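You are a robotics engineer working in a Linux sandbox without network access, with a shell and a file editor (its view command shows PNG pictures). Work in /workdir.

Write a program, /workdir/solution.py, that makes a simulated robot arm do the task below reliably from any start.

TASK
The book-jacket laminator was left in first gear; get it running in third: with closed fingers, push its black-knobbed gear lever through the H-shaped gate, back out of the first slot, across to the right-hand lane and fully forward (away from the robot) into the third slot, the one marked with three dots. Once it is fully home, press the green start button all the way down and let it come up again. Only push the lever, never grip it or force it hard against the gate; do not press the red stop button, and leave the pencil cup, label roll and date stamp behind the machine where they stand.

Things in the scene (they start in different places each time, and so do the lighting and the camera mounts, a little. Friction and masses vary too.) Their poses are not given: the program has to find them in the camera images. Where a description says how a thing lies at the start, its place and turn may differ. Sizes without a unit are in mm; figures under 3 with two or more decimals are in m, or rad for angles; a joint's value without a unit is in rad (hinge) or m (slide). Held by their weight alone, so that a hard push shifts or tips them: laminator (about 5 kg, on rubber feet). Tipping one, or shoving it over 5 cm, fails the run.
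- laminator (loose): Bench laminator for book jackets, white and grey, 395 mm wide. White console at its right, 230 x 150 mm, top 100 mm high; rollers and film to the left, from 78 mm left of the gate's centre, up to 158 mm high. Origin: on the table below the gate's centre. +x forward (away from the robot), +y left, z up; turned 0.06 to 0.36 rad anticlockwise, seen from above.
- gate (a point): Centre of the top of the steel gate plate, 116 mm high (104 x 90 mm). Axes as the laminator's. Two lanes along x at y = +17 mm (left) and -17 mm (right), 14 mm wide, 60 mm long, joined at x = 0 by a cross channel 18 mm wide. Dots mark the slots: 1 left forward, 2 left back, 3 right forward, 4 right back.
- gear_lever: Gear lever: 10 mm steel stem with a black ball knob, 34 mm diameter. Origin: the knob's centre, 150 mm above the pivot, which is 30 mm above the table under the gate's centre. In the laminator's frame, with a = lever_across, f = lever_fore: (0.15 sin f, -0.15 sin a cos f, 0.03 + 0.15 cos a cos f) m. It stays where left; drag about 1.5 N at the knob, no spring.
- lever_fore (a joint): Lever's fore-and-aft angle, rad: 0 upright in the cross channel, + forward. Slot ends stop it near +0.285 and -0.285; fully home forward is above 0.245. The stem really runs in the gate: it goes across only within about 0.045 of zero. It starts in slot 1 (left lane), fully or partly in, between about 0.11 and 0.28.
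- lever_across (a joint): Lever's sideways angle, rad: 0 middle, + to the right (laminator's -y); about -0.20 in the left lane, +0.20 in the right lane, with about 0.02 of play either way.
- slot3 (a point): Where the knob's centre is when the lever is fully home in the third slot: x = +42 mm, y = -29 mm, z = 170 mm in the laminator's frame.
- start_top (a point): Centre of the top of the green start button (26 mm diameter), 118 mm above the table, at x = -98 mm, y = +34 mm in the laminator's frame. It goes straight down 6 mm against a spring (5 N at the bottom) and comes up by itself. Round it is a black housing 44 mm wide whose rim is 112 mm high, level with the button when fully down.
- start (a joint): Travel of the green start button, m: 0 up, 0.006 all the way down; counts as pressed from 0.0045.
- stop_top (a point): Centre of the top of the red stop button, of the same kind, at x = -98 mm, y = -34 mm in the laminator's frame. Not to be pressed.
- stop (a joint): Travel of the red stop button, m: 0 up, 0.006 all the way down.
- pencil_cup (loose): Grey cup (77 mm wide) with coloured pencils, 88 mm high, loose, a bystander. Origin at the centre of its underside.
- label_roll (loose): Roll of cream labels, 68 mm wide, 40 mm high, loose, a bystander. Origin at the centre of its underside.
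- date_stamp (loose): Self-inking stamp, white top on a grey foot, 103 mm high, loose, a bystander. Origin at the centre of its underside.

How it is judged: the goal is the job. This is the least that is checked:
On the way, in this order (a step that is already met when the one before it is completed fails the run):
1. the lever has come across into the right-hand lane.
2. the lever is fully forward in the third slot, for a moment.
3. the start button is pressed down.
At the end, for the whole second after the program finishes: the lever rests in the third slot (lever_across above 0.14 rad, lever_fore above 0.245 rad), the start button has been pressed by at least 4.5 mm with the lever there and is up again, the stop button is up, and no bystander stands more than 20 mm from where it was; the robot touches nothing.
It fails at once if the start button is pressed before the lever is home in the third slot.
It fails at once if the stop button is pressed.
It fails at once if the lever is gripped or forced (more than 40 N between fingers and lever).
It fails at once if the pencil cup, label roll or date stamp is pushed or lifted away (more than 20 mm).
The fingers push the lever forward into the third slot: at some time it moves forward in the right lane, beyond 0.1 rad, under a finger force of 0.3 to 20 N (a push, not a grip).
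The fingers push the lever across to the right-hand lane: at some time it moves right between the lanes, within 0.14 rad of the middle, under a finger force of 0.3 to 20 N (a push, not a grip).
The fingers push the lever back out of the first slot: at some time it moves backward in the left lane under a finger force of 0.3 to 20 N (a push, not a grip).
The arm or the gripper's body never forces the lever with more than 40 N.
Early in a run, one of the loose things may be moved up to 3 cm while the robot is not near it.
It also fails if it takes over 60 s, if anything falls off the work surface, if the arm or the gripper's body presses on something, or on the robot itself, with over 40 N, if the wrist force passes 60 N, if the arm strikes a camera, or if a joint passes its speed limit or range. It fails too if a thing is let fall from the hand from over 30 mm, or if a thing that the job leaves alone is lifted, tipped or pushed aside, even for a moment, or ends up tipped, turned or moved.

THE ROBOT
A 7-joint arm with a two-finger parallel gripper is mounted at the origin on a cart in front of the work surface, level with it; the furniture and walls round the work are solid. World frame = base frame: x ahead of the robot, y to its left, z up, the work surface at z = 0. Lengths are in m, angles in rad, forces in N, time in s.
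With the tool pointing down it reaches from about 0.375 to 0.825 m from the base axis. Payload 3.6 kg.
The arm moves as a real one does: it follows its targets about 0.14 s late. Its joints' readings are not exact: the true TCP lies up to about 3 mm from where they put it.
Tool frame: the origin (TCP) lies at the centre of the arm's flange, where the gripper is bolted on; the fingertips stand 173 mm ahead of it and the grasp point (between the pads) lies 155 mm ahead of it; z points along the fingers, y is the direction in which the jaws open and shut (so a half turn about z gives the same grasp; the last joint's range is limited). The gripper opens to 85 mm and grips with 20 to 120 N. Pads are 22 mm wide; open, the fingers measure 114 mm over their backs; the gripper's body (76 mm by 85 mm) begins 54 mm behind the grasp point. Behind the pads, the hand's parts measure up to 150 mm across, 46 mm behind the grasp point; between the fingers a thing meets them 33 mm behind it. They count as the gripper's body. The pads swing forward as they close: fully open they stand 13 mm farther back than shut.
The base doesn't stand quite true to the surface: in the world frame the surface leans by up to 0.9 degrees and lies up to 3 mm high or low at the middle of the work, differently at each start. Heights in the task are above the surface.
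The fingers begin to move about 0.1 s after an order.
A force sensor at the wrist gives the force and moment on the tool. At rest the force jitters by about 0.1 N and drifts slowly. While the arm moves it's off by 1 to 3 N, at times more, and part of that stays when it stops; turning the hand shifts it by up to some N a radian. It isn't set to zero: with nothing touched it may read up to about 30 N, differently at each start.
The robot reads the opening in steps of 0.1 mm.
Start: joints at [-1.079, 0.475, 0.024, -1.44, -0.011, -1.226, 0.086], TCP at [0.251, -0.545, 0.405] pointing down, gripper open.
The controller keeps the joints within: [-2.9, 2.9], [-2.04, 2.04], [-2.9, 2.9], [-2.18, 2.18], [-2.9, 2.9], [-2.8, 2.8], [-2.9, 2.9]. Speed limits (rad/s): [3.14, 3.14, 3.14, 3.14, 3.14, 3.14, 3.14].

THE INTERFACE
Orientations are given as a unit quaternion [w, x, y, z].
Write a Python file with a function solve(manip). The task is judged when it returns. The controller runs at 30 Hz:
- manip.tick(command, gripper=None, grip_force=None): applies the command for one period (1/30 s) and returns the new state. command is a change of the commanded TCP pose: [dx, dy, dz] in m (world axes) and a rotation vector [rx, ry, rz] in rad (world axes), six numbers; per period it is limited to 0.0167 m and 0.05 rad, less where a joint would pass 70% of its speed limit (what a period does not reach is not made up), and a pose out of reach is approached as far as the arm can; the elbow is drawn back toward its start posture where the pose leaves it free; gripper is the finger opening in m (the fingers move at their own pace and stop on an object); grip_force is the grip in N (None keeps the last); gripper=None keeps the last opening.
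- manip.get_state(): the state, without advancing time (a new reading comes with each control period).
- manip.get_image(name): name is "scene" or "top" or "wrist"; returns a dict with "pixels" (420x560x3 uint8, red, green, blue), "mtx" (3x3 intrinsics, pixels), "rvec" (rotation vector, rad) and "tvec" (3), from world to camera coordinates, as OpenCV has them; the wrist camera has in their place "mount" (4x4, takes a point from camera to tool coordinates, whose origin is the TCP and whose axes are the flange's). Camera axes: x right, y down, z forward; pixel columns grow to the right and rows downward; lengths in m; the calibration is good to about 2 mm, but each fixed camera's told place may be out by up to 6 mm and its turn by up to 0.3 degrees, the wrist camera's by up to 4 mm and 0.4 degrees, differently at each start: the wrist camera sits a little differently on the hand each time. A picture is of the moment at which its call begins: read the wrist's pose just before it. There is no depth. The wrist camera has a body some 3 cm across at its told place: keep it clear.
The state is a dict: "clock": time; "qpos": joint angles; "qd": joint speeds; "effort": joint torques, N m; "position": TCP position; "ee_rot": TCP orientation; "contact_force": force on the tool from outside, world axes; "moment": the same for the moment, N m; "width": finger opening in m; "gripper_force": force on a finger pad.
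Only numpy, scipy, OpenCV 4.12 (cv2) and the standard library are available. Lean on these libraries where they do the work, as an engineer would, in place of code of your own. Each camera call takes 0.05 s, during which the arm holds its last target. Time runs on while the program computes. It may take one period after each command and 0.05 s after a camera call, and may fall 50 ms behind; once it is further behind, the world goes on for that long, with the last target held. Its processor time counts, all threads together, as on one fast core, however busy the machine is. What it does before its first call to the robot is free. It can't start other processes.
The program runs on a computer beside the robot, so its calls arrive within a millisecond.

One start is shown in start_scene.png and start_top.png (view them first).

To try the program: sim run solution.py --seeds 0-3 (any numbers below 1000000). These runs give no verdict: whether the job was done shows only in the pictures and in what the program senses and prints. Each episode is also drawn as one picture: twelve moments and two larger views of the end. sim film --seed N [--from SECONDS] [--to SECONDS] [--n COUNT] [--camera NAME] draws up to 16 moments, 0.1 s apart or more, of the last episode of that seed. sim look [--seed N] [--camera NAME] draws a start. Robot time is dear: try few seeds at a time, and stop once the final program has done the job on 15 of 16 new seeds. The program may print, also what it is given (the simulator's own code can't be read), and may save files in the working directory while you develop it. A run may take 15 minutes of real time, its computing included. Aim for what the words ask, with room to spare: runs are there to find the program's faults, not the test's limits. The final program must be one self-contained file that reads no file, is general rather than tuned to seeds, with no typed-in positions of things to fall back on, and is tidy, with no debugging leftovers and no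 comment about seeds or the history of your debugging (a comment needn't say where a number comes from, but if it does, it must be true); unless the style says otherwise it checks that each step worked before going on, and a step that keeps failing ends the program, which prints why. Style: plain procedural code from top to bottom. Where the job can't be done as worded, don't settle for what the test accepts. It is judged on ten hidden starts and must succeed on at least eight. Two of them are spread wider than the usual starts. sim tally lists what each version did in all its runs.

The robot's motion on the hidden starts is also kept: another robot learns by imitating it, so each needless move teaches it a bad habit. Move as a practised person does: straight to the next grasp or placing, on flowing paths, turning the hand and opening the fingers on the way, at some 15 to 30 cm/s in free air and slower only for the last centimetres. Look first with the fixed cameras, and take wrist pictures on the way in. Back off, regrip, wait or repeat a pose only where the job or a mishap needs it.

View /workdir/start_scene.png

View /workdir/start_top.png

```bash
cd /workdir; ls -la; sim --help; sim run --help; sim look --help; sim film --help; python3 -c "import cv2,scipy,numpy;print(cv2.__version__,scipy.__version__,numpy.__version__)"; nproc
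```

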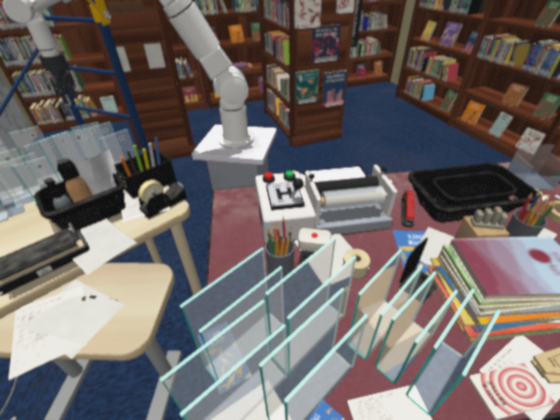

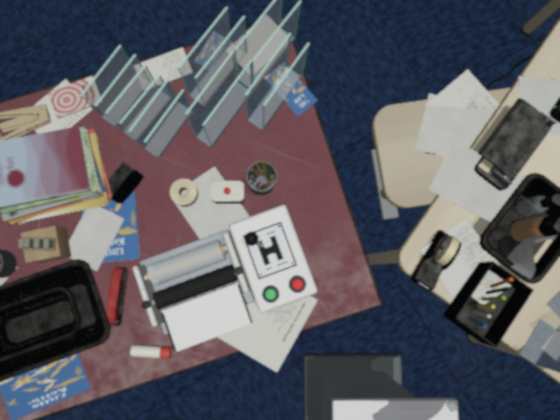

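```text
total 688
drwxr-xr-x  3 agent agent   4096 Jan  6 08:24 .
drwxr-xr-x 23 root  root    4096 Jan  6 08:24 ..
drwxr-xr-x  2 agent agent   4096 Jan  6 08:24 pics
-rw-r--r--  1 agent agent 368615 Jan  1  1970 start_scene.png
-rw-r--r--  1 agent agent 322500 Jan  1  1970 start_top.png
usage: sim [-h] {run,look,film,tally} ...

positional arguments:
  {run,look,film,tally}

options:
  -h, --help            show this help message and exit
usage: sim run [-h] [--seeds SEEDS] [--film] program

positional arguments:
  program

options:
  -h, --help     show this help message and exit
  --seeds SEEDS
  --film
usage: sim look [-h] [--seed SEED] [--camera CAMERA]

options:
  -h, --help       show this help message and exit
  --seed SEED
  --camera CAMERA
usage: sim film [-h] [--seed SEED] [--from START] [--to STOP] [--n N]
                [--camera CAMERA]

options:
  -h, --help       show this help message and exit
  --seed SEED
  --from START
  --to STOP
  --n N
  --camera CAMERA
4.12.0 1.16.1 2.3.5
4
```

```bash
cd /workdir; mkdir -p dev; cat > dev/probe0.py <<'E'
import numpy as np, cv2, pickle, time
def solve(manip):
    np.set_printoptions(precision=4,suppress=True)
    s=manip.get_state(); print(s)
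    d={'s':s}
    for n in ['scene','top','wrist']:
        im=manip.get_image(n); d[n]=im
        print(n,{k:v for k,v in im.items() if k!='pixels'})
    pickle.dump(d,open('/workdir/dev/p0_%d.pkl'%(int(time.time()*1000)%10**8),'wb'))
E
sim run dev/probe0.py --seeds 0; ls dev pics; for s in 1 2 3 4 5 6; do sim look --seed $s --camera top; done
```

```text
seed 0: ran (1.45 s)
  peaks (forces smoothed over 0.04 s; joint_speed as a share of its limit): {'wrist_N': 0.12, 'joint_speed': 0.0}
  printed:
    {'clock': 0.0, 'qpos': array([-1.0756,  0.4755,  0.0264, -1.4438, -0.0082, -1.2269,  0.0857]), 'qd': array([-0.0007, -0.0008, -0.0005,  0.0004,  0.0006,  0.0012,  0.0001]), 'effort': array([ -0.3965, -47.9497,  -2.4018,  13.7584,  -1.2136,   0.1475,
             0.0216]), 'position': array([ 0.2537, -0.5426,  0.403 ]), 'ee_rot': array([-0.003 ,  0.8434, -0.5373, -0.001 ]), 'contact_force': array([  6.0871,  11.7998, -19.7712]), 'moment': array([ 0.3688, -0.0182,  0.1015]), 'gripper_force': 0.0, 'width': 0.085455}
    scene {'mtx': array([[307.3419,   0.    , 280.5214],
           [  0.    , 307.3419, 206.838 ],
           [  0.    ,   0.    ,   1.    ]]), 'rvec': array([ 1.5271,  1.862 , -0.9251]), 'tvec': array([-0.1956, -0.2848,  1.4436])}
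    top {'mtx': array([[559.3958,   0.    , 272.0598],
           [  0.    , 559.3958, 212.5472],
           [  0.    ,   0.    ,   1.    ]]), 'rvec': array([ 2.1645, -2.1596,  0.1112]), 'tvec': array([0.3473, 0.6273, 1.3719])}
    wrist {'mtx': array([[357.3497,   0.    , 277.1841],
           [  0.    , 357.3497, 206.3549],
           [  0.    ,   0.    ,   1.    ]]), 'mount': array([[ 0.0002, -0.9639, -0.2664,  0.0669],
           [ 1.    ,  0.0001,  0.0003, -0.019 ],
           [-0.0003, -0.2664,  0.9639,  0.0307],
           [ 0.    ,  0.    ,  0.    ,  1.    ]])}
1 run
dev:
p0_23919920.pkl
probe0.py

pics:
picture: /workdir/pics/look_1.png
picture: /workdir/pics/look_2.png
picture: /workdir/pics/look_3.png
picture: /workdir/pics/look_4.png
picture: /workdir/pics/look_5.png
picture: /workdir/pics/look_6.png
```

```bash
cd /workdir; python3 -c "
import cv2,numpy as np,pickle,glob
from scipy.spatial.transform import Rotation as R
ims=[cv2.imread(f'pics/look_{i}.png') for i in range(1,7)]
print(ims[0].shape)
cv2.imwrite('dev/m.png',np.vstack([np.hstack(ims[:3]),np.hstack(ims[3:])]))
d=pickle.load(open(glob.glob('dev/p0_*')[0],'rb'))
for n in ['scene','top']:
  r=R.from_rotvec(d[n]['rvec']).as_matrix();print(n,-r.T@d[n]['tvec'],r)
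cv2.imwrite('dev/w.png',np.hstack([d['wrist']['pixels'][:,:,::-1],cv2.resize(d['top']['pixels'][190:330,200:340,::-1],(420,420),interpolation=cv2.INTER_CUBIC),cv2.resize(d['scene']['pixels'][140:245,230:335,::-1],(420,420),interpolation=cv2.INTER_CUBIC)]))
"
```

View /workdir/dev/m.png

View /workdir/dev/w.png

```text
(420, 560, 3)
scene [1.25219875 0.45914366 0.65147537] [[-0.19924966  0.9799209  -0.00738876]
 [ 0.59778557  0.11556769 -0.79328212]
 [-0.77649983 -0.16247809 -0.6088094 ]]
top [0.47295139 0.3393082  1.4343865 ] [[ 0.00265836 -0.99997555 -0.00646801]
 [-0.99402378 -0.00193656 -0.10914653]
 [ 0.10913134  0.00671951 -0.99400463]]
```

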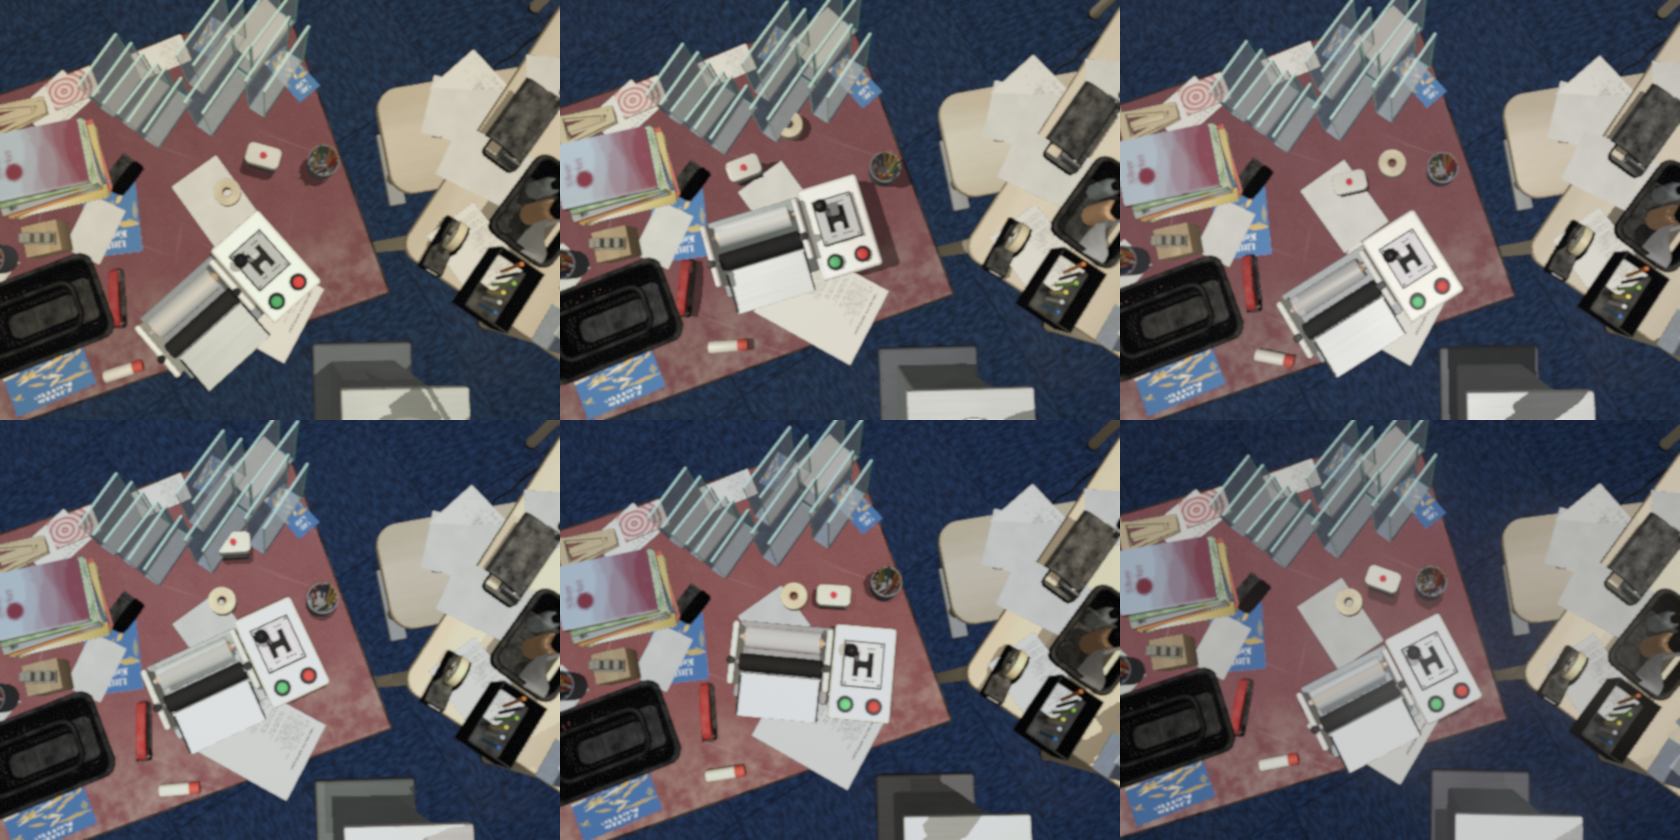

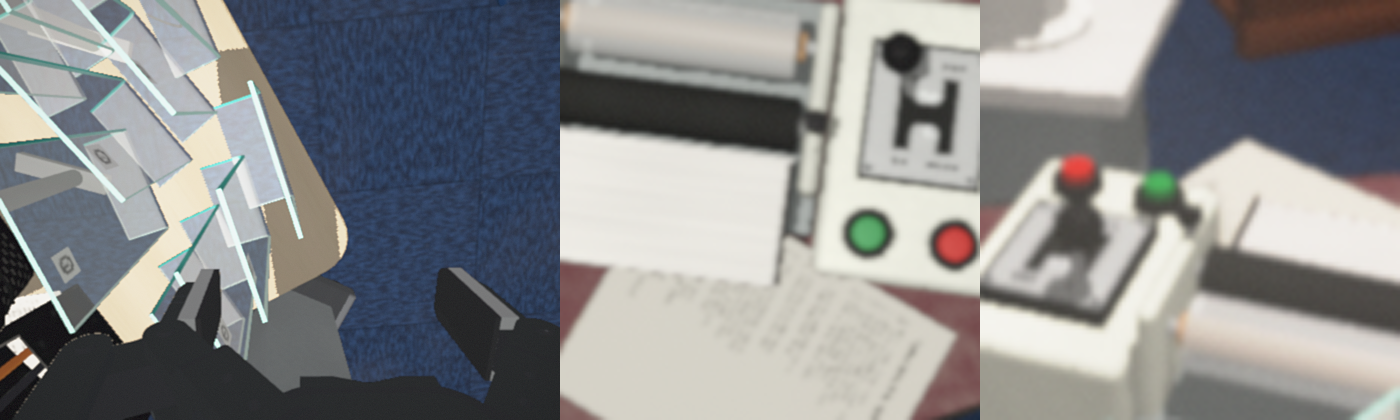

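```bash
cd /workdir; cat > dev/probe1.py <<'E'
import numpy as np, cv2, pickle, time
from scipy.spatial.transform import Rotation as R
def blobs(img,ch):
    f=img.astype(np.float32); o=[i for i in range(3) if i!=ch]
    sc=(f[...,ch]-np.maximum(f[...,o[0]],f[...,o[1]]))
    m=((sc>30)&(sc>0.25*f[...,ch] if ch==1 else sc>0.55*f[...,ch])).astype(np.uint8)
    n,l,st,c=cv2.connectedComponentsWithStats(m)
    return [c[i] for i in range(1,n) if 40<st[i,4]<200]
def solve(manip):
    np.set_printoptions(precision=4,suppress=True)
    s=manip.get_state(); top=manip.get_image('top')
    r=R.from_rotvec(top['rvec']).as_matrix(); C=-r.T@top['tvec']
    def bp(u):
        d=r.T@np.linalg.solve(top['mtx'],[*u,1]); return C+d*(0.118-C[2])/d[2]
    prs=[(bp(g),bp(q)) for g in blobs(top['pixels'],1) for q in blobs(top['pixels'],0)]
    g,q=min(prs,key=lambda p:abs(np.linalg.norm(p[0]-p[1])-0.068))
    yaw=np.arctan2(*(g-q)[1::-1])-np.pi/2; Rl=R.from_euler('z',yaw)
    O=(g+q)/2-Rl.apply([-0.098,0,0.118]); print(O,yaw,np.linalg.norm(g-q))
    Rt=Rl*R.from_euler('x',np.pi)
    cp=s['position'].copy(); cr=R.from_quat(s['ee_rot'],scalar_first=True)
    log=[];pics=[]
    def snap():
        st=manip.get_state(); pics.append((st,manip.get_image('wrist')))
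    def go(tip,T,bulge=0,shots=()):
        nonlocal cp,cr
        p1=O+Rl.apply(tip)+[0,0,0.173]; p0=cp.copy(); r0=cr; dr=(Rt*r0.inv()).as_rotvec(); n=int(T*30)
        for i in range(1,n+1):
            u=i/n; u=u*u*(3-2*u)
            p=p0+(p1-p0)*u+np.array([bulge,0,bulge*.5])*np.sin(np.pi*u); rr=R.from_rotvec(dr*u)*r0
            st=manip.tick(np.r_[p-cp,(rr*cr.inv()).as_rotvec()],gripper=0.0); cp,cr=p,rr; log.append((cp.copy(),st))
            if i in shots: snap()
    def hold(n):
        for i in range(n): log.append((cp.copy(),manip.tick(np.zeros(6))))
    go([0.0,0.0,0.32],4.5,0.06,shots=(90,100,110,120)); hold(15); snap()
    go([0.0,0.0,0.25],1.0); hold(12); snap()
    go([0.08,0.03,0.21],1.0,shots=(15,)); hold(12); snap()
    go([0.0,0.065,0.21],1.0); hold(12); snap()
    go([-0.04,-0.03,0.21],1.0); hold(12); snap()
    go([-0.098,0.034,0.15],1.0); hold(12); snap()
    pickle.dump(dict(log=log,pics=pics,O=O,yaw=yaw,top=top),open('/workdir/dev/p1_%d.pkl'%(O[0]*1000),'wb'))
E
sim run dev/probe1.py --seeds 1; ls dev pics; python3 -c "
import cv2,numpy as np,pickle,glob
np.set_printoptions(precision=4,suppress=True,linewidth=200)
d=pickle.load(open(glob.glob('dev/p1_*')[0],'rb'))
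ims=[p[1]['pixels'][:,:,::-1] for p in d['pics']]; ims+=[ims[0]*0]*(12-len(ims))
cv2.imwrite('dev/m.png',np.vstack([np.hstack(ims[i:i+3]) for i in (0,3,6,9)]))
for c,s in d['log'][::6]: print(round(s['clock'],2),c,s['position']-c,s['contact_force'].round(2),s['width'],s['qpos'].round(2))
print(d['pics'][0][1]['mount'],d['pics'][0][1]['mtx'])
"
```

View /workdir/dev/m.png

```text
seed 1: ran (13.9 s)
  peaks (forces smoothed over 0.04 s; joint_speed as a share of its limit): {'wrist_N': 1.88, 'joint_speed': 0.2}
  printed:
    [ 0.4752  0.3644 -0.    ] 0.7133105575155079 0.0677471207883757
seed 1 drawn, picture: /workdir/pics/film_2_1.png
1 run
dev:
m.png
p0_23919920.pkl
p1_475.pkl
probe0.py
probe1.py
w.png

pics:
film_2_1.png
look_1.png
look_2.png
look_3.png
look_4.png
look_5.png
look_6.png
0.08 [ 0.2502 -0.5454  0.4043] [-0.0001 -0.0001  0.    ] [  1.73 -11.    -5.19] 0.085455 [-1.08  0.48  0.03 -1.44 -0.01 -1.23  0.08]
0.28 [ 0.2534 -0.5384  0.4057] [-0.0024 -0.0062  0.0004] [  2.16 -11.32  -4.71] 0.06858 [-1.08  0.47  0.03 -1.44 -0.01 -1.23  0.08]
0.48 [ 0.2609 -0.5218  0.409 ] [-0.0054 -0.012  -0.001 ] [  2.19 -10.76  -4.94] 0.038745 [-1.07  0.46  0.03 -1.46 -0.01 -1.22  0.08]
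0.68 [ 0.2724 -0.4965  0.4141] [-0.0076 -0.017  -0.0026] [  2.08 -10.63  -5.94] 0.007155 [-1.04  0.43  0.03 -1.5  -0.01 -1.22  0.07]
0.88 [ 0.2872 -0.4635  0.4207] [-0.0093 -0.0217 -0.0036] [  1.75 -10.93  -5.27] 0.0 [-1.    0.38  0.04 -1.55 -0.02 -1.21  0.06]
1.08 [ 0.3048 -0.4236  0.4284] [-0.0109 -0.026  -0.0044] [  1.43 -10.6   -4.67] 0.0 [-0.95  0.34  0.05 -1.6  -0.02 -1.21  0.06]
1.28 [ 0.3244 -0.3779  0.437 ] [-0.012  -0.0299 -0.0049] [  2.79 -10.05  -4.74] 0.0 [-0.88  0.28  0.07 -1.65 -0.02 -1.21  0.05]
1.48 [ 0.3451 -0.3274  0.4461] [-0.0125 -0.0332 -0.0051] [ 3.24 -9.93 -4.59] 0.0 [-0.81  0.23  0.09 -1.7  -0.02 -1.21  0.05]
1.68 [ 0.3661 -0.2729  0.4551] [-0.0126 -0.0357 -0.005 ] [ 2.34 -9.95 -5.09] 0.0 [-0.73  0.17  0.13 -1.75 -0.02 -1.22  0.06]
1.88 [ 0.3863 -0.2155  0.4637] [-0.0122 -0.0377 -0.0046] [ 2.25 -8.75 -3.67] 0.0 [-0.64  0.13  0.16 -1.78 -0.02 -1.23  0.08]
2.08 [ 0.4049 -0.1561  0.4715] [-0.0113 -0.0392 -0.0039] [ 4.21 -8.21 -5.05] 0.0 [-0.54  0.09  0.2  -1.8  -0.02 -1.25  0.1 ]
2.28 [ 0.4214 -0.0956  0.4781] [-0.0099 -0.0399 -0.0031] [ 4.42 -8.51 -3.98] 0.0 [-0.44  0.07  0.25 -1.8  -0.02 -1.27  0.12]
2.48 [ 0.4353 -0.0351  0.4835] [-0.0096 -0.0395 -0.0043] [ 3.87 -8.32 -6.02] 0.0 [-0.34  0.06  0.29 -1.8  -0.02 -1.28  0.14]
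2.68 [0.4465 0.0246 0.4875] [-0.0095 -0.0383 -0.002 ] [ 3.35 -9.16 -4.01] 0.0 [-0.23  0.06  0.33 -1.78 -0.03 -1.3   0.17]
2.88 [0.4551 0.0824 0.4903] [-0.0086 -0.0352 -0.0006] [ 2.39 -7.03 -4.75] 0.0 [-0.13  0.08  0.37 -1.76 -0.04 -1.31  0.19]
3.13 [0.4614 0.1375 0.492 ] [-0.0062 -0.0206  0.0005] [ 1.13 -5.4  -3.99] 0.0 [-0.01  0.11  0.42 -1.71 -0.05 -1.33  0.21]
3.33 [0.4659 0.1887 0.493 ] [-0.0051 -0.0357  0.0008] [ 2.71 -9.26 -6.13] 0.0 [ 0.05  0.14  0.43 -1.67 -0.07 -1.34  0.21]
3.58 [0.4691 0.2353 0.4933] [-0.0058 -0.0209  0.0014] [ 1.   -5.72 -6.26] 0.0 [ 0.15  0.19  0.46 -1.61 -0.09 -1.35  0.22]
3.78 [0.4714 0.2762 0.4934] [-0.0021 -0.0301  0.0013] [ 3.11 -6.11 -4.93] 0.0 [ 0.21  0.23  0.46 -1.56 -0.11 -1.37  0.21]
4.03 [0.473  0.3104 0.4933] [-0.0033 -0.0183  0.0015] [ 1.86 -5.53 -5.5 ] 0.0 [ 0.29  0.28  0.47 -1.5  -0.13 -1.39  0.2 ]
4.28 [0.4741 0.3371 0.4932] [ 0.0005 -0.0119  0.0004] [ 2.46 -6.09 -5.55] 0.0 [ 0.35  0.33  0.47 -1.44 -0.15 -1.41  0.19]
4.48 [0.4748 0.3552 0.4931] [-0.0017 -0.0082  0.0006] [ 1.64 -5.72 -4.81] 0.0 [ 0.39  0.35  0.46 -1.41 -0.16 -1.42  0.17]
4.68 [0.4752 0.3638 0.493 ] [ 0.0018 -0.0071  0.0003] [ 2.45 -6.51 -5.36] 0.0 [ 0.42  0.37  0.44 -1.38 -0.16 -1.43  0.16]
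4.88 [0.4752 0.3644 0.493 ] [-0.0007  0.0013  0.0004] [ 1.79 -6.29 -5.3 ] 0.0 [ 0.45  0.38  0.42 -1.36 -0.16 -1.43  0.15]
5.08 [0.4752 0.3644 0.493 ] [ 0.0005 -0.      0.0005] [ 1.68 -5.99 -5.08] 0.0 [ 0.47  0.38  0.39 -1.36 -0.15 -1.43  0.14]
5.33 [0.4752 0.3644 0.4928] [ 0.0011 -0.0013  0.0006] [ 1.74 -6.15 -5.11] 0.0 [ 0.49  0.39  0.36 -1.35 -0.14 -1.43  0.13]
5.53 [0.4752 0.3644 0.4833] [-0.0006  0.0023  0.0084] [ 1.73 -6.14 -4.6 ] 0.0 [ 0.51  0.39  0.34 -1.35 -0.13 -1.42  0.13]
5.73 [0.4752 0.3644 0.465 ] [0.0007 0.0012 0.0136] [ 1.75 -5.64 -5.04] 0.0 [ 0.52  0.4   0.31 -1.37 -0.13 -1.39  0.12]
5.93 [0.4752 0.3644 0.4443] [ 0.0008 -0.0001  0.014 ] [ 2.02 -6.31 -5.3 ] 0.0 [ 0.54  0.41  0.29 -1.4  -0.12 -1.35  0.12]
6.13 [0.4752 0.3644 0.4282] [-0.0001  0.0012  0.0106] [ 2.28 -5.78 -5.4 ] 0.0 [ 0.55  0.42  0.27 -1.44 -0.12 -1.3   0.11]
6.33 [0.4752 0.3644 0.423 ] [0.0002 0.0006 0.0031] [ 1.57 -6.   -5.78] 0.0 [ 0.57  0.43  0.25 -1.45 -0.11 -1.27  0.11]
6.53 [0.4752 0.3644 0.423 ] [-0.0001  0.0009  0.0004] [ 2.   -6.23 -5.2 ] 0.0 [ 0.58  0.43  0.23 -1.46 -0.1  -1.27  0.1 ]
6.78 [0.4753 0.3647 0.4229] [-0.0007 -0.0001 -0.0009] [ 1.8  -6.35 -5.28] 0.0 [ 0.59  0.43  0.21 -1.46 -0.1  -1.26  0.1 ]
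6.98 [0.4808 0.3748 0.4175] [-0.0039 -0.0071  0.004 ] [ 1.74 -6.74 -5.03] 0.0 [ 0.6   0.44  0.2  -1.44 -0.09 -1.26  0.1 ]
7.18 [0.4916 0.3945 0.407 ] [-0.007  -0.0125  0.0071] [ 1.   -6.23 -5.64] 0.0 [ 0.62  0.48  0.2  -1.41 -0.1  -1.26  0.1 ]
7.43 [0.5036 0.4166 0.3952] [-0.0067 -0.0124  0.0071] [ 0.23 -8.21 -4.15] 0.0 [ 0.64  0.53  0.19 -1.35 -0.11 -1.27  0.12]
7.63 [0.513  0.4339 0.386 ] [-0.0054 -0.0105  0.006 ] [ 1.71 -6.29 -5.23] 0.0 [ 0.65  0.58  0.19 -1.3  -0.12 -1.28  0.13]
7.83 [0.5161 0.4395 0.383 ] [-0.001  -0.0021  0.0016] [ 1.83 -5.31 -4.77] 0.0 [ 0.66  0.61  0.19 -1.26 -0.12 -1.28  0.14]
8.03 [0.5161 0.4395 0.383 ] [0.0007 0.0001 0.0007] [ 2.1  -6.53 -5.01] 0.0 [ 0.67  0.62  0.18 -1.24 -0.12 -1.28  0.14]
8.28 [0.5158 0.4394 0.383 ] [0.0008 0.0004 0.0006] [ 1.9  -6.24 -5.  ] 0.0 [ 0.67  0.62  0.17 -1.24 -0.11 -1.28  0.14]
8.48 [0.5046 0.4359 0.383 ] [ 0.0099  0.0035 -0.0009] [ 2.63 -5.74 -5.78] 0.0 [ 0.68  0.62  0.17 -1.25 -0.11 -1.28  0.13]
8.68 [0.4827 0.4291 0.383 ] [ 0.0173  0.0036 -0.0011] [ 2.27 -6.23 -5.6 ] 0.0 [ 0.69  0.59  0.15 -1.3  -0.09 -1.26  0.14]
8.88 [0.4581 0.4215 0.383 ] [ 0.0188  0.0039 -0.0003] [ 1.85 -6.9  -5.29] 0.0 [ 0.72  0.55  0.14 -1.37 -0.08 -1.23  0.15]
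9.08 [0.4388 0.4155 0.383 ] [ 0.0119  0.0055 -0.    ] [ 1.15 -6.04 -5.28] 0.0 [ 0.75  0.51  0.12 -1.44 -0.07 -1.2   0.16]
9.28 [0.4327 0.4136 0.383 ] [0.0035 0.0018 0.0003] [ 1.81 -6.03 -5.09] 0.0 [ 0.77  0.48  0.11 -1.48 -0.06 -1.18  0.17]
9.48 [0.4327 0.4136 0.383 ] [0.0007 0.0004 0.0003] [ 1.96 -6.12 -5.07] 0.0 [ 0.77  0.48  0.1  -1.49 -0.05 -1.18  0.17]
9.73 [0.4328 0.4133 0.383 ] [0.0002 0.0004 0.0004] [ 2.02 -6.21 -4.92] 0.0 [ 0.78  0.48  0.09 -1.49 -0.05 -1.18  0.17]
9.93 [0.4371 0.4001 0.383 ] [-0.0032  0.0111  0.0003] [ 1.85 -5.45 -5.27] 0.0 [ 0.78  0.48  0.09 -1.49 -0.05 -1.17  0.16]
10.13 [0.4455 0.3743 0.383 ] [-0.0056  0.0185  0.0003] [ 2.3  -6.19 -4.78] 0.0 [ 0.76  0.46  0.07 -1.52 -0.04 -1.16  0.12]
10.33 [0.4549 0.3454 0.383 ] [-0.0056  0.0192  0.0005] [ 2.6  -6.84 -5.28] 0.0 [ 0.72  0.45  0.06 -1.55 -0.03 -1.15  0.07]
10.53 [0.4622 0.3228 0.383 ] [-0.0041  0.0142  0.0005] [ 2.06 -6.82 -5.68] 0.0 [ 0.69  0.43  0.04 -1.57 -0.02 -1.14  0.02]
10.73 [0.4646 0.3156 0.383 ] [0.0008 0.0014 0.0005] [ 1.74 -6.67 -5.31] 0.0 [ 0.66  0.42  0.03 -1.58 -0.02 -1.14 -0.01]
10.93 [0.4646 0.3156 0.383 ] [ 0.0011 -0.0005  0.0004] [ 1.92 -6.14 -4.87] 0.0 [ 0.66  0.42  0.03 -1.59 -0.02 -1.13 -0.02]
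11.18 [0.4643 0.3156 0.3828] [-0.0004  0.0015  0.0007] [ 2.12 -6.52 -5.22] 0.0 [ 0.67  0.42  0.02 -1.59 -0.01 -1.13 -0.02]
11.38 [0.4528 0.317  0.3747] [ 0.0093 -0.0009  0.006 ] [ 2.48 -6.24 -4.58] 0.0 [ 0.67  0.42  0.02 -1.6  -0.01 -1.12 -0.02]
11.58 [0.4302 0.3198 0.359 ] [ 0.0175 -0.0042  0.0107] [ 1.46 -6.05 -4.79] 0.0 [ 0.69  0.41  0.01 -1.65 -0.01 -1.09 -0.  ]
11.78 [0.405  0.3228 0.3413] [ 0.0159 -0.0001  0.0118] [ 2.73 -6.15 -5.42] 0.0 [ 0.74  0.39  0.01 -1.71 -0.01 -1.03  0.03]
11.98 [0.3852 0.3252 0.3274] [0.0113 0.0004 0.0091] [ 1.76 -7.61 -5.32] 0.0 [ 0.78  0.38 -0.   -1.78 -0.   -0.98  0.06]
12.18 [0.3788 0.326  0.323 ] [0.0029 0.0008 0.0028] [ 1.5  -6.12 -5.18] 0.0 [ 0.8   0.38 -0.01 -1.82 -0.   -0.94  0.09]
12.38 [0.3788 0.326  0.323 ] [0.0005 0.0004 0.0007] [ 1.95 -6.44 -5.12] 0.0 [ 0.81  0.38 -0.01 -1.83 -0.   -0.93  0.09]
[[ 0.0002 -0.9639 -0.2664  0.0669]
 [ 1.      0.0001  0.0003 -0.019 ]
 [-0.0003 -0.2664  0.9639  0.0307]
 [ 0.      0.      0.      1.    ]] [[357.3497   0.     277.1841]
 [  0.     357.3497 206.3549]
 [  0.       0.       1.    ]]
```

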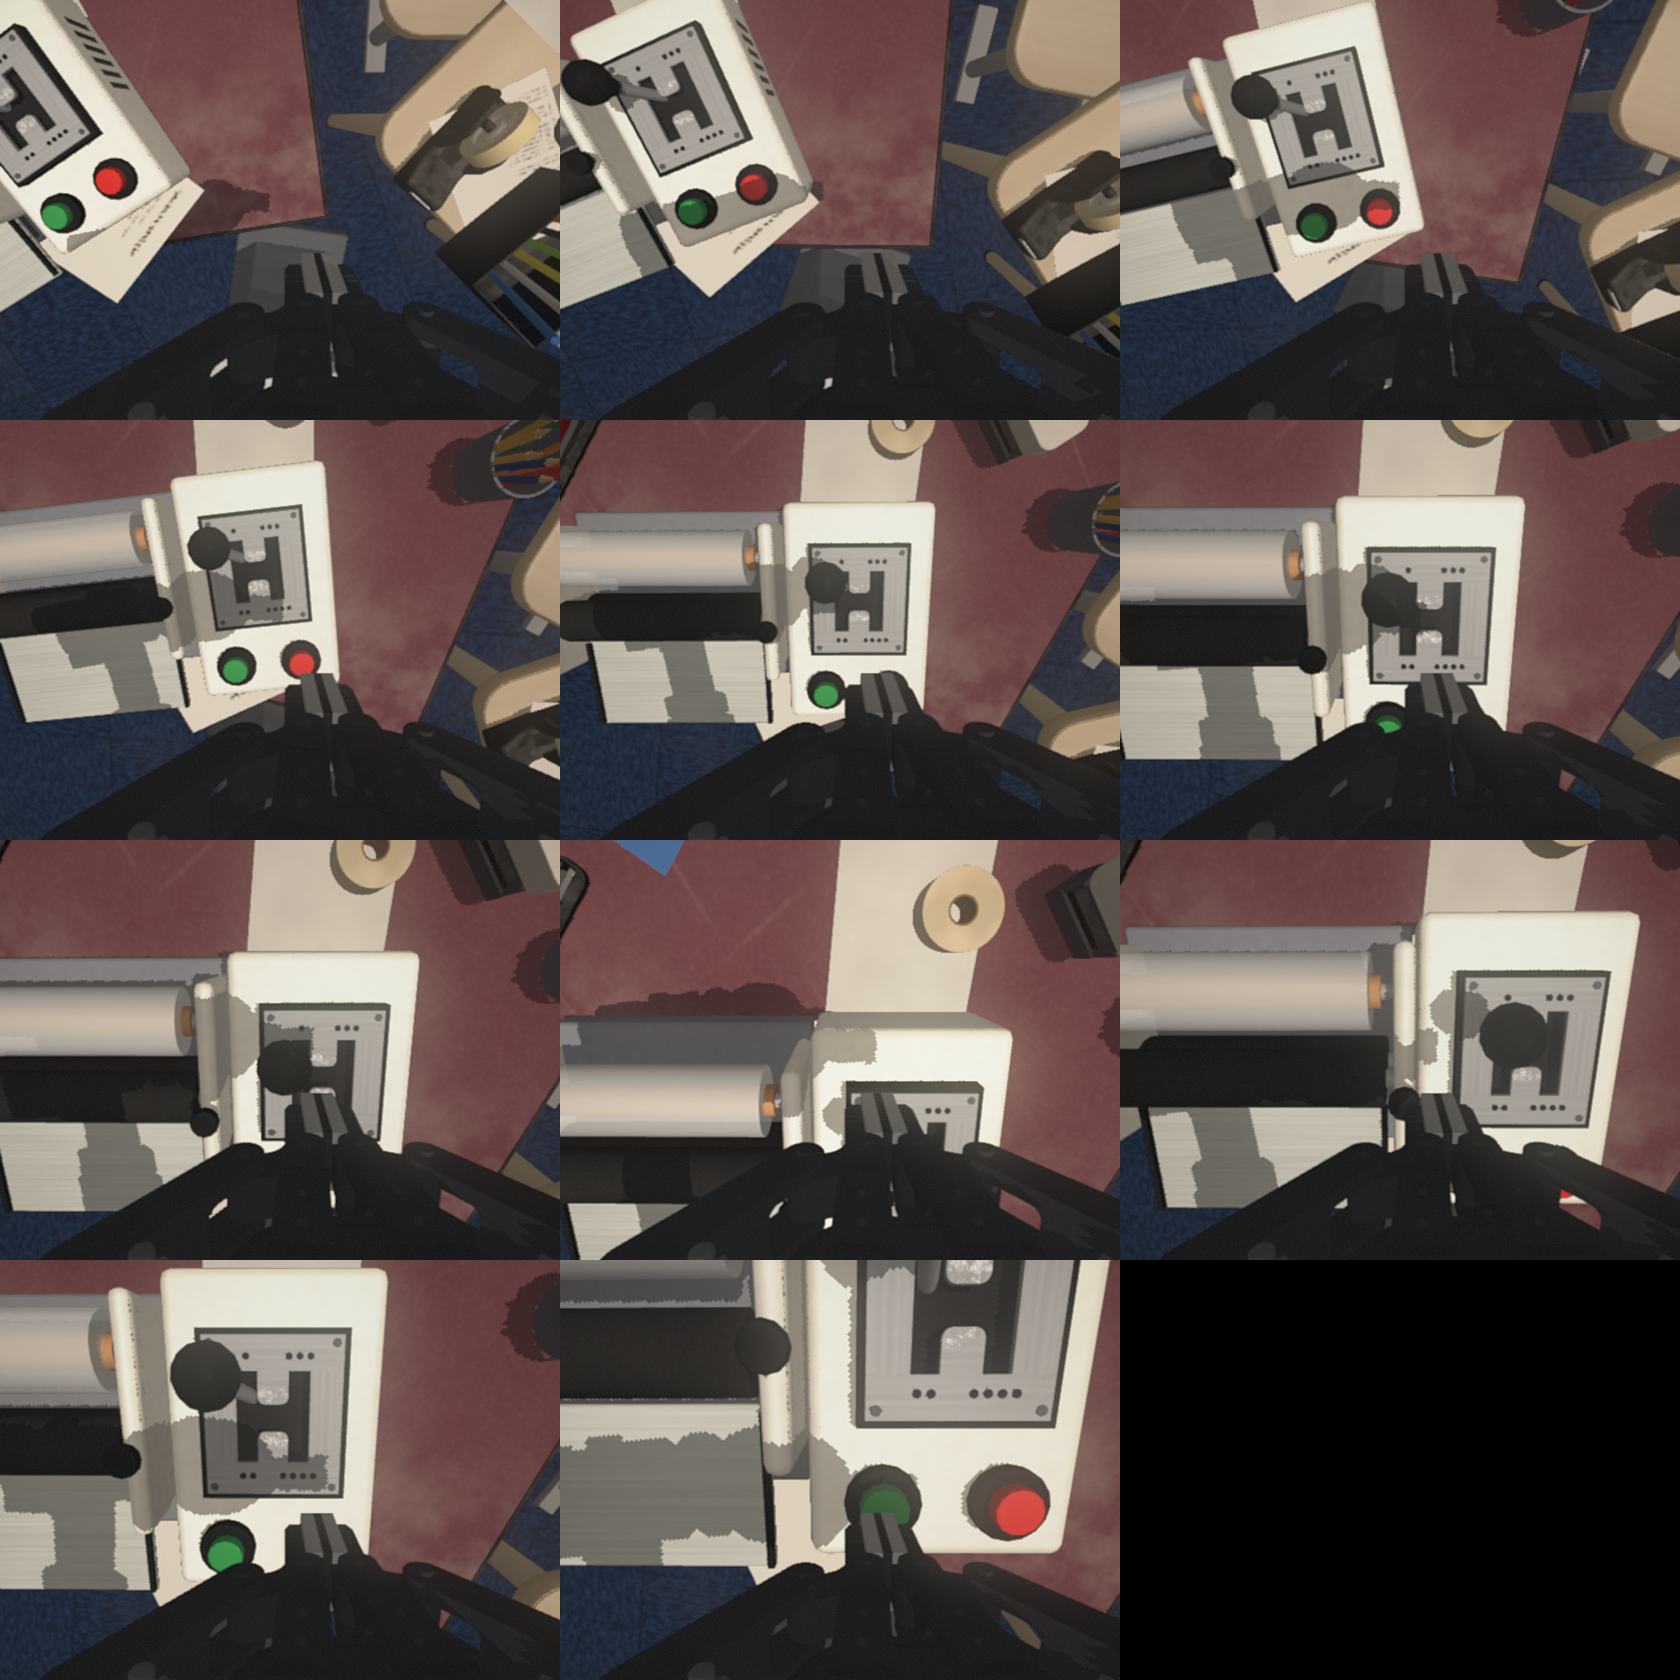

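```bash
cd /workdir; cat > dev/v1.py <<'E'
import cv2,numpy as np,pickle,glob
from scipy.spatial.transform import Rotation as R
d=pickle.load(open(glob.glob('dev/p1_*')[0],'rb'))
L=np.eye(4);L[:3,:3]=R.from_euler('z',d['yaw']).as_matrix();L[:3,3]=d['O']
out=[]
for i in (2,3,4,5,8,9):
    s,im=d['pics'][i];T=np.eye(4);T[:3,:3]=R.from_quat(s['ee_rot'],scalar_first=True).as_matrix();T[:3,3]=s['position']
    P=im['mtx']@(np.linalg.inv(T@im['mount'])@L)[:3]
    k=0.00033;A=np.array([[0,-k,0.07],[-k,0,0.07],[0,0,0.116],[0,0,1]])
    o=cv2.warpPerspective(im['pixels'][:,:,::-1],P@A,(424,600),flags=cv2.WARP_INVERSE_MAP|cv2.INTER_CUBIC).copy()
    for x,y in [(.052,.045),(-.052,.045),(.052,-.045),(-.052,-.045),(0,0),(-.098,.034),(-.098,-.034)]:
        cv2.drawMarker(o,(round((.07-y)/k),round((.07-x)/k)),(255,255,0),cv2.MARKER_CROSS,10)
    out.append(o)
cv2.imwrite('dev/m.png',np.vstack([np.hstack(out[:3]),np.hstack(out[3:])]))
out=[]
for i in (4,7,10):
    im=d['pics'][i][1]; g=(255*(im['pixels'][:,:,::-1]/255.)**.55).astype(np.uint8)
    o=cv2.resize(g[230:380,260:400],None,fx=4,fy=4,interpolation=cv2.INTER_CUBIC)
    P=im['mtx']@np.linalg.inv(im['mount'])[:3]
    for p in [(.011,0,.173),(.011,.0075,.173),(.011,-.0075,.173),(.011,0,.1355),(.011,.0145,.155),(.011,-.0145,.155)]:
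        u=P@[*p,1];u=u[:2]/u[2];print(u)
        cv2.drawMarker(o,(round((u[0]-260+.5)*4),round((u[1]-230+.5)*4)),(255,255,0),cv2.MARKER_CROSS,10)
    out.append(o)
cv2.imwrite('dev/w.png',np.hstack(out))
E
python3 dev/v1.py
```

View /workdir/dev/m.png

View /workdir/dev/w.png

View /workdir/pics/film_2_1.png

```text
[321.62473407 243.91638444]
[339.24782362 243.91735776]
[304.00112399 243.9154111 ]
[335.5113757  286.42506195]
[365.81850348 261.47552518]
[288.89983086 261.47240869]
[321.62473407 243.91638444]
[339.24782362 243.91735776]
[304.00112399 243.9154111 ]
[335.5113757  286.42506195]
[365.81850348 261.47552518]
[288.89983086 261.47240869]
[321.62473407 243.91638444]
[339.24782362 243.91735776]
[304.00112399 243.9154111 ]
[335.5113757  286.42506195]
[365.81850348 261.47552518]
[288.89983086 261.47240869]
```

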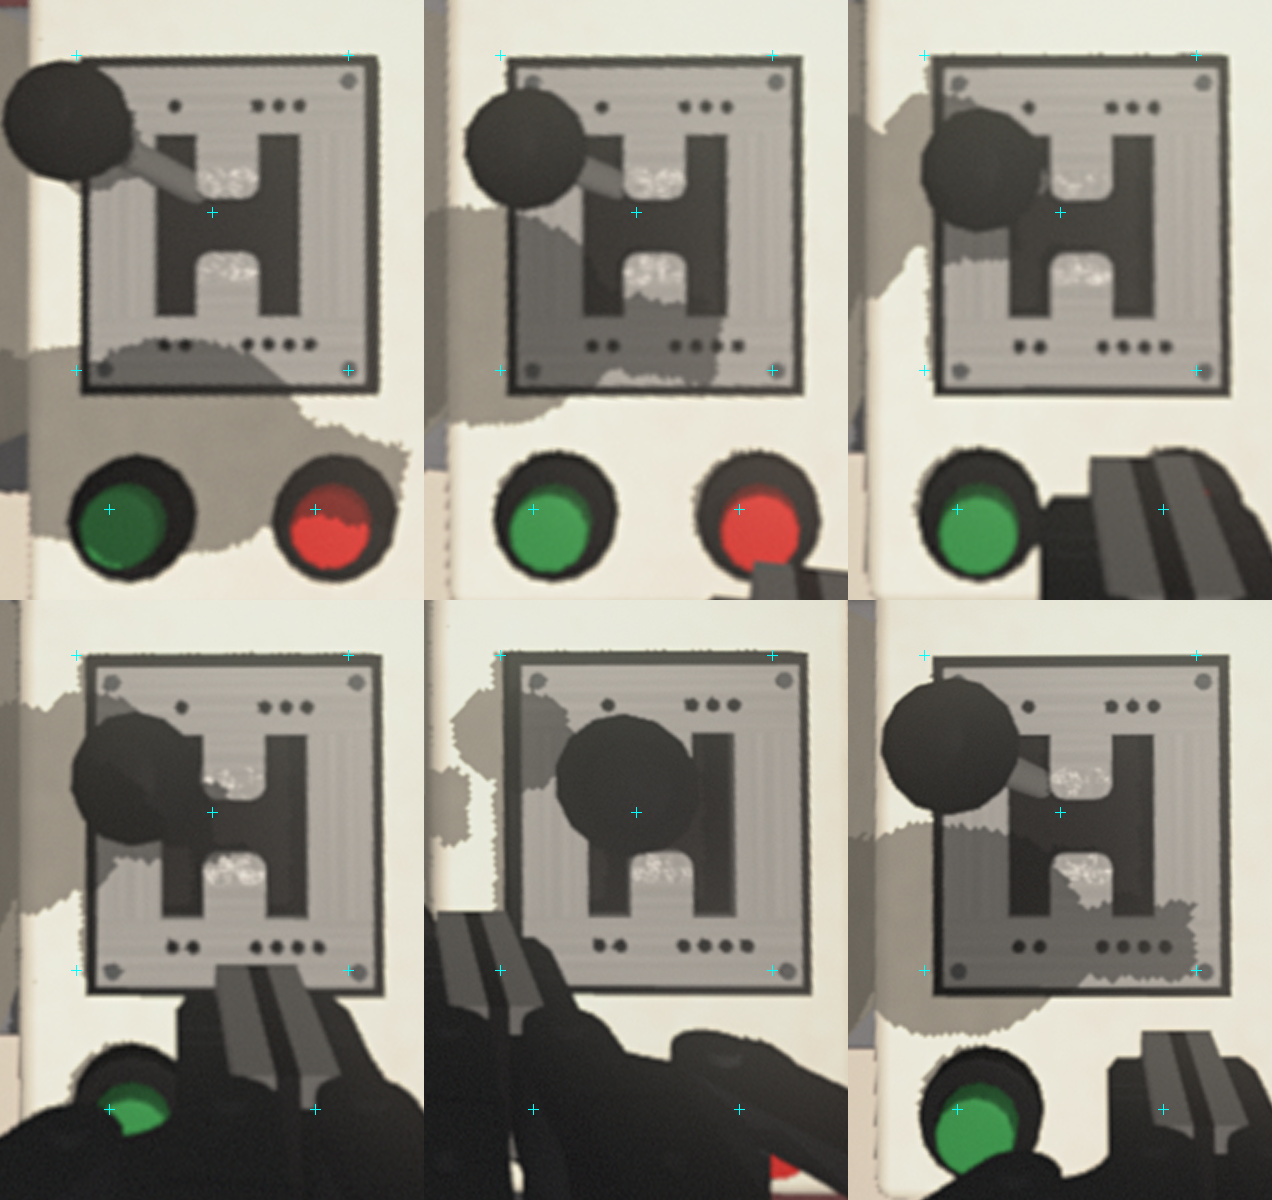

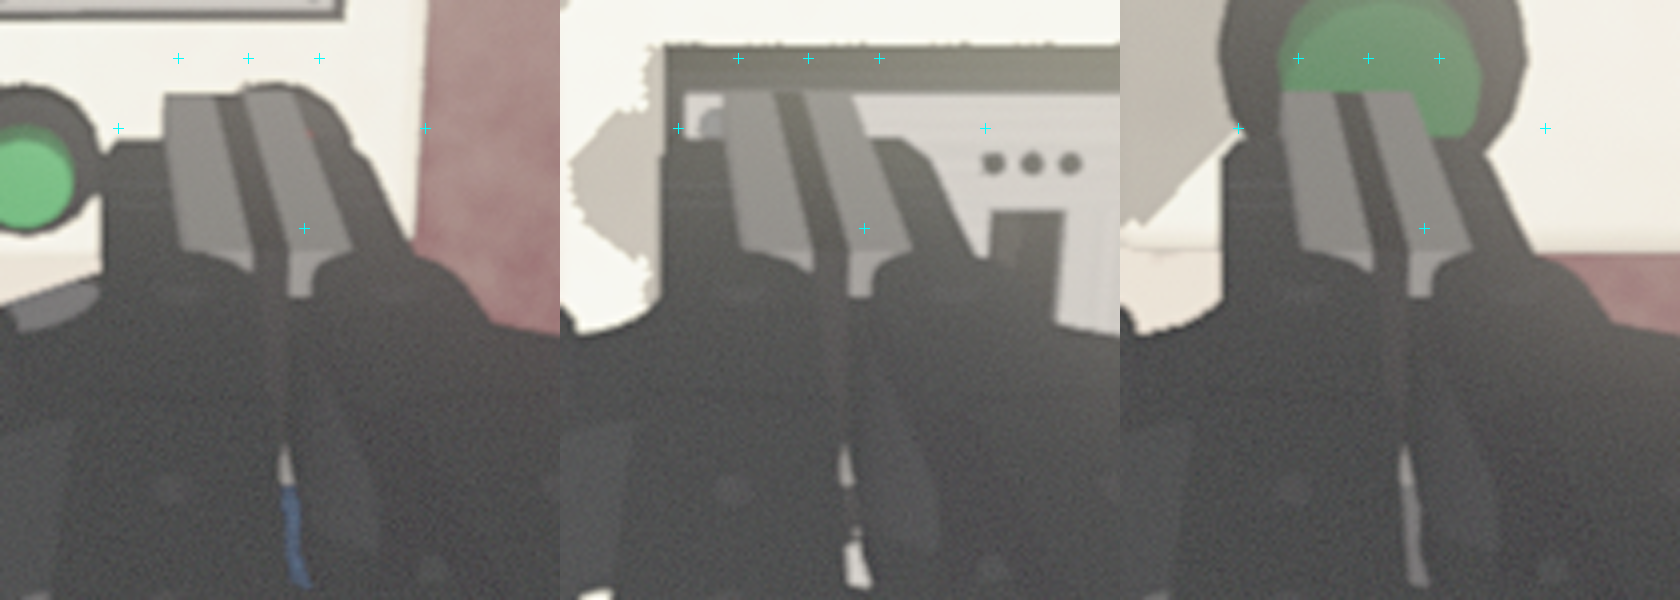

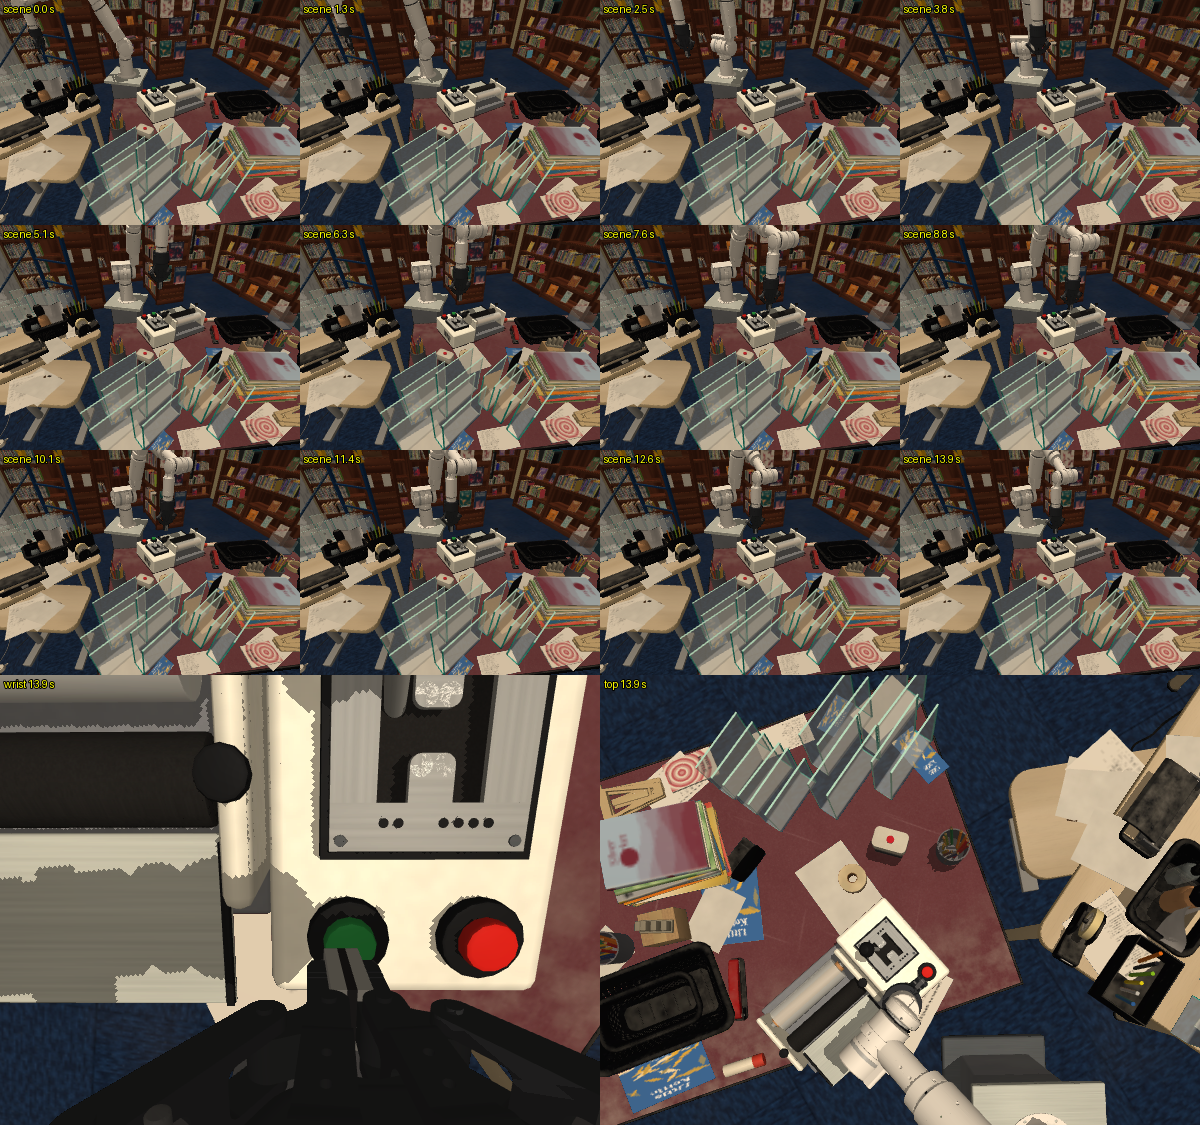

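```bash
cd /workdir; python3 -c "
import cv2,numpy as np,pickle,glob
d=pickle.load(open(glob.glob('dev/p0_*')[0],'rb'))
g=(255*(d['wrist']['pixels'][:,:,::-1]/255.)**.5).astype(np.uint8)
cv2.imwrite('dev/w.png',cv2.resize(g[250:420,120:560],None,fx=4,fy=4,interpolation=cv2.INTER_CUBIC))
d=pickle.load(open(glob.glob('dev/p1_*')[0],'rb'))
print(set(round(s['gripper_force'],2) for c,s in d['log']))
"; sim film --seed 1 --from 12 --to 12.1 --n 1 --camera scene
```

View /workdir/dev/w.png

```text
{0.0}
picture: /workdir/pics/part_0_1.png
```

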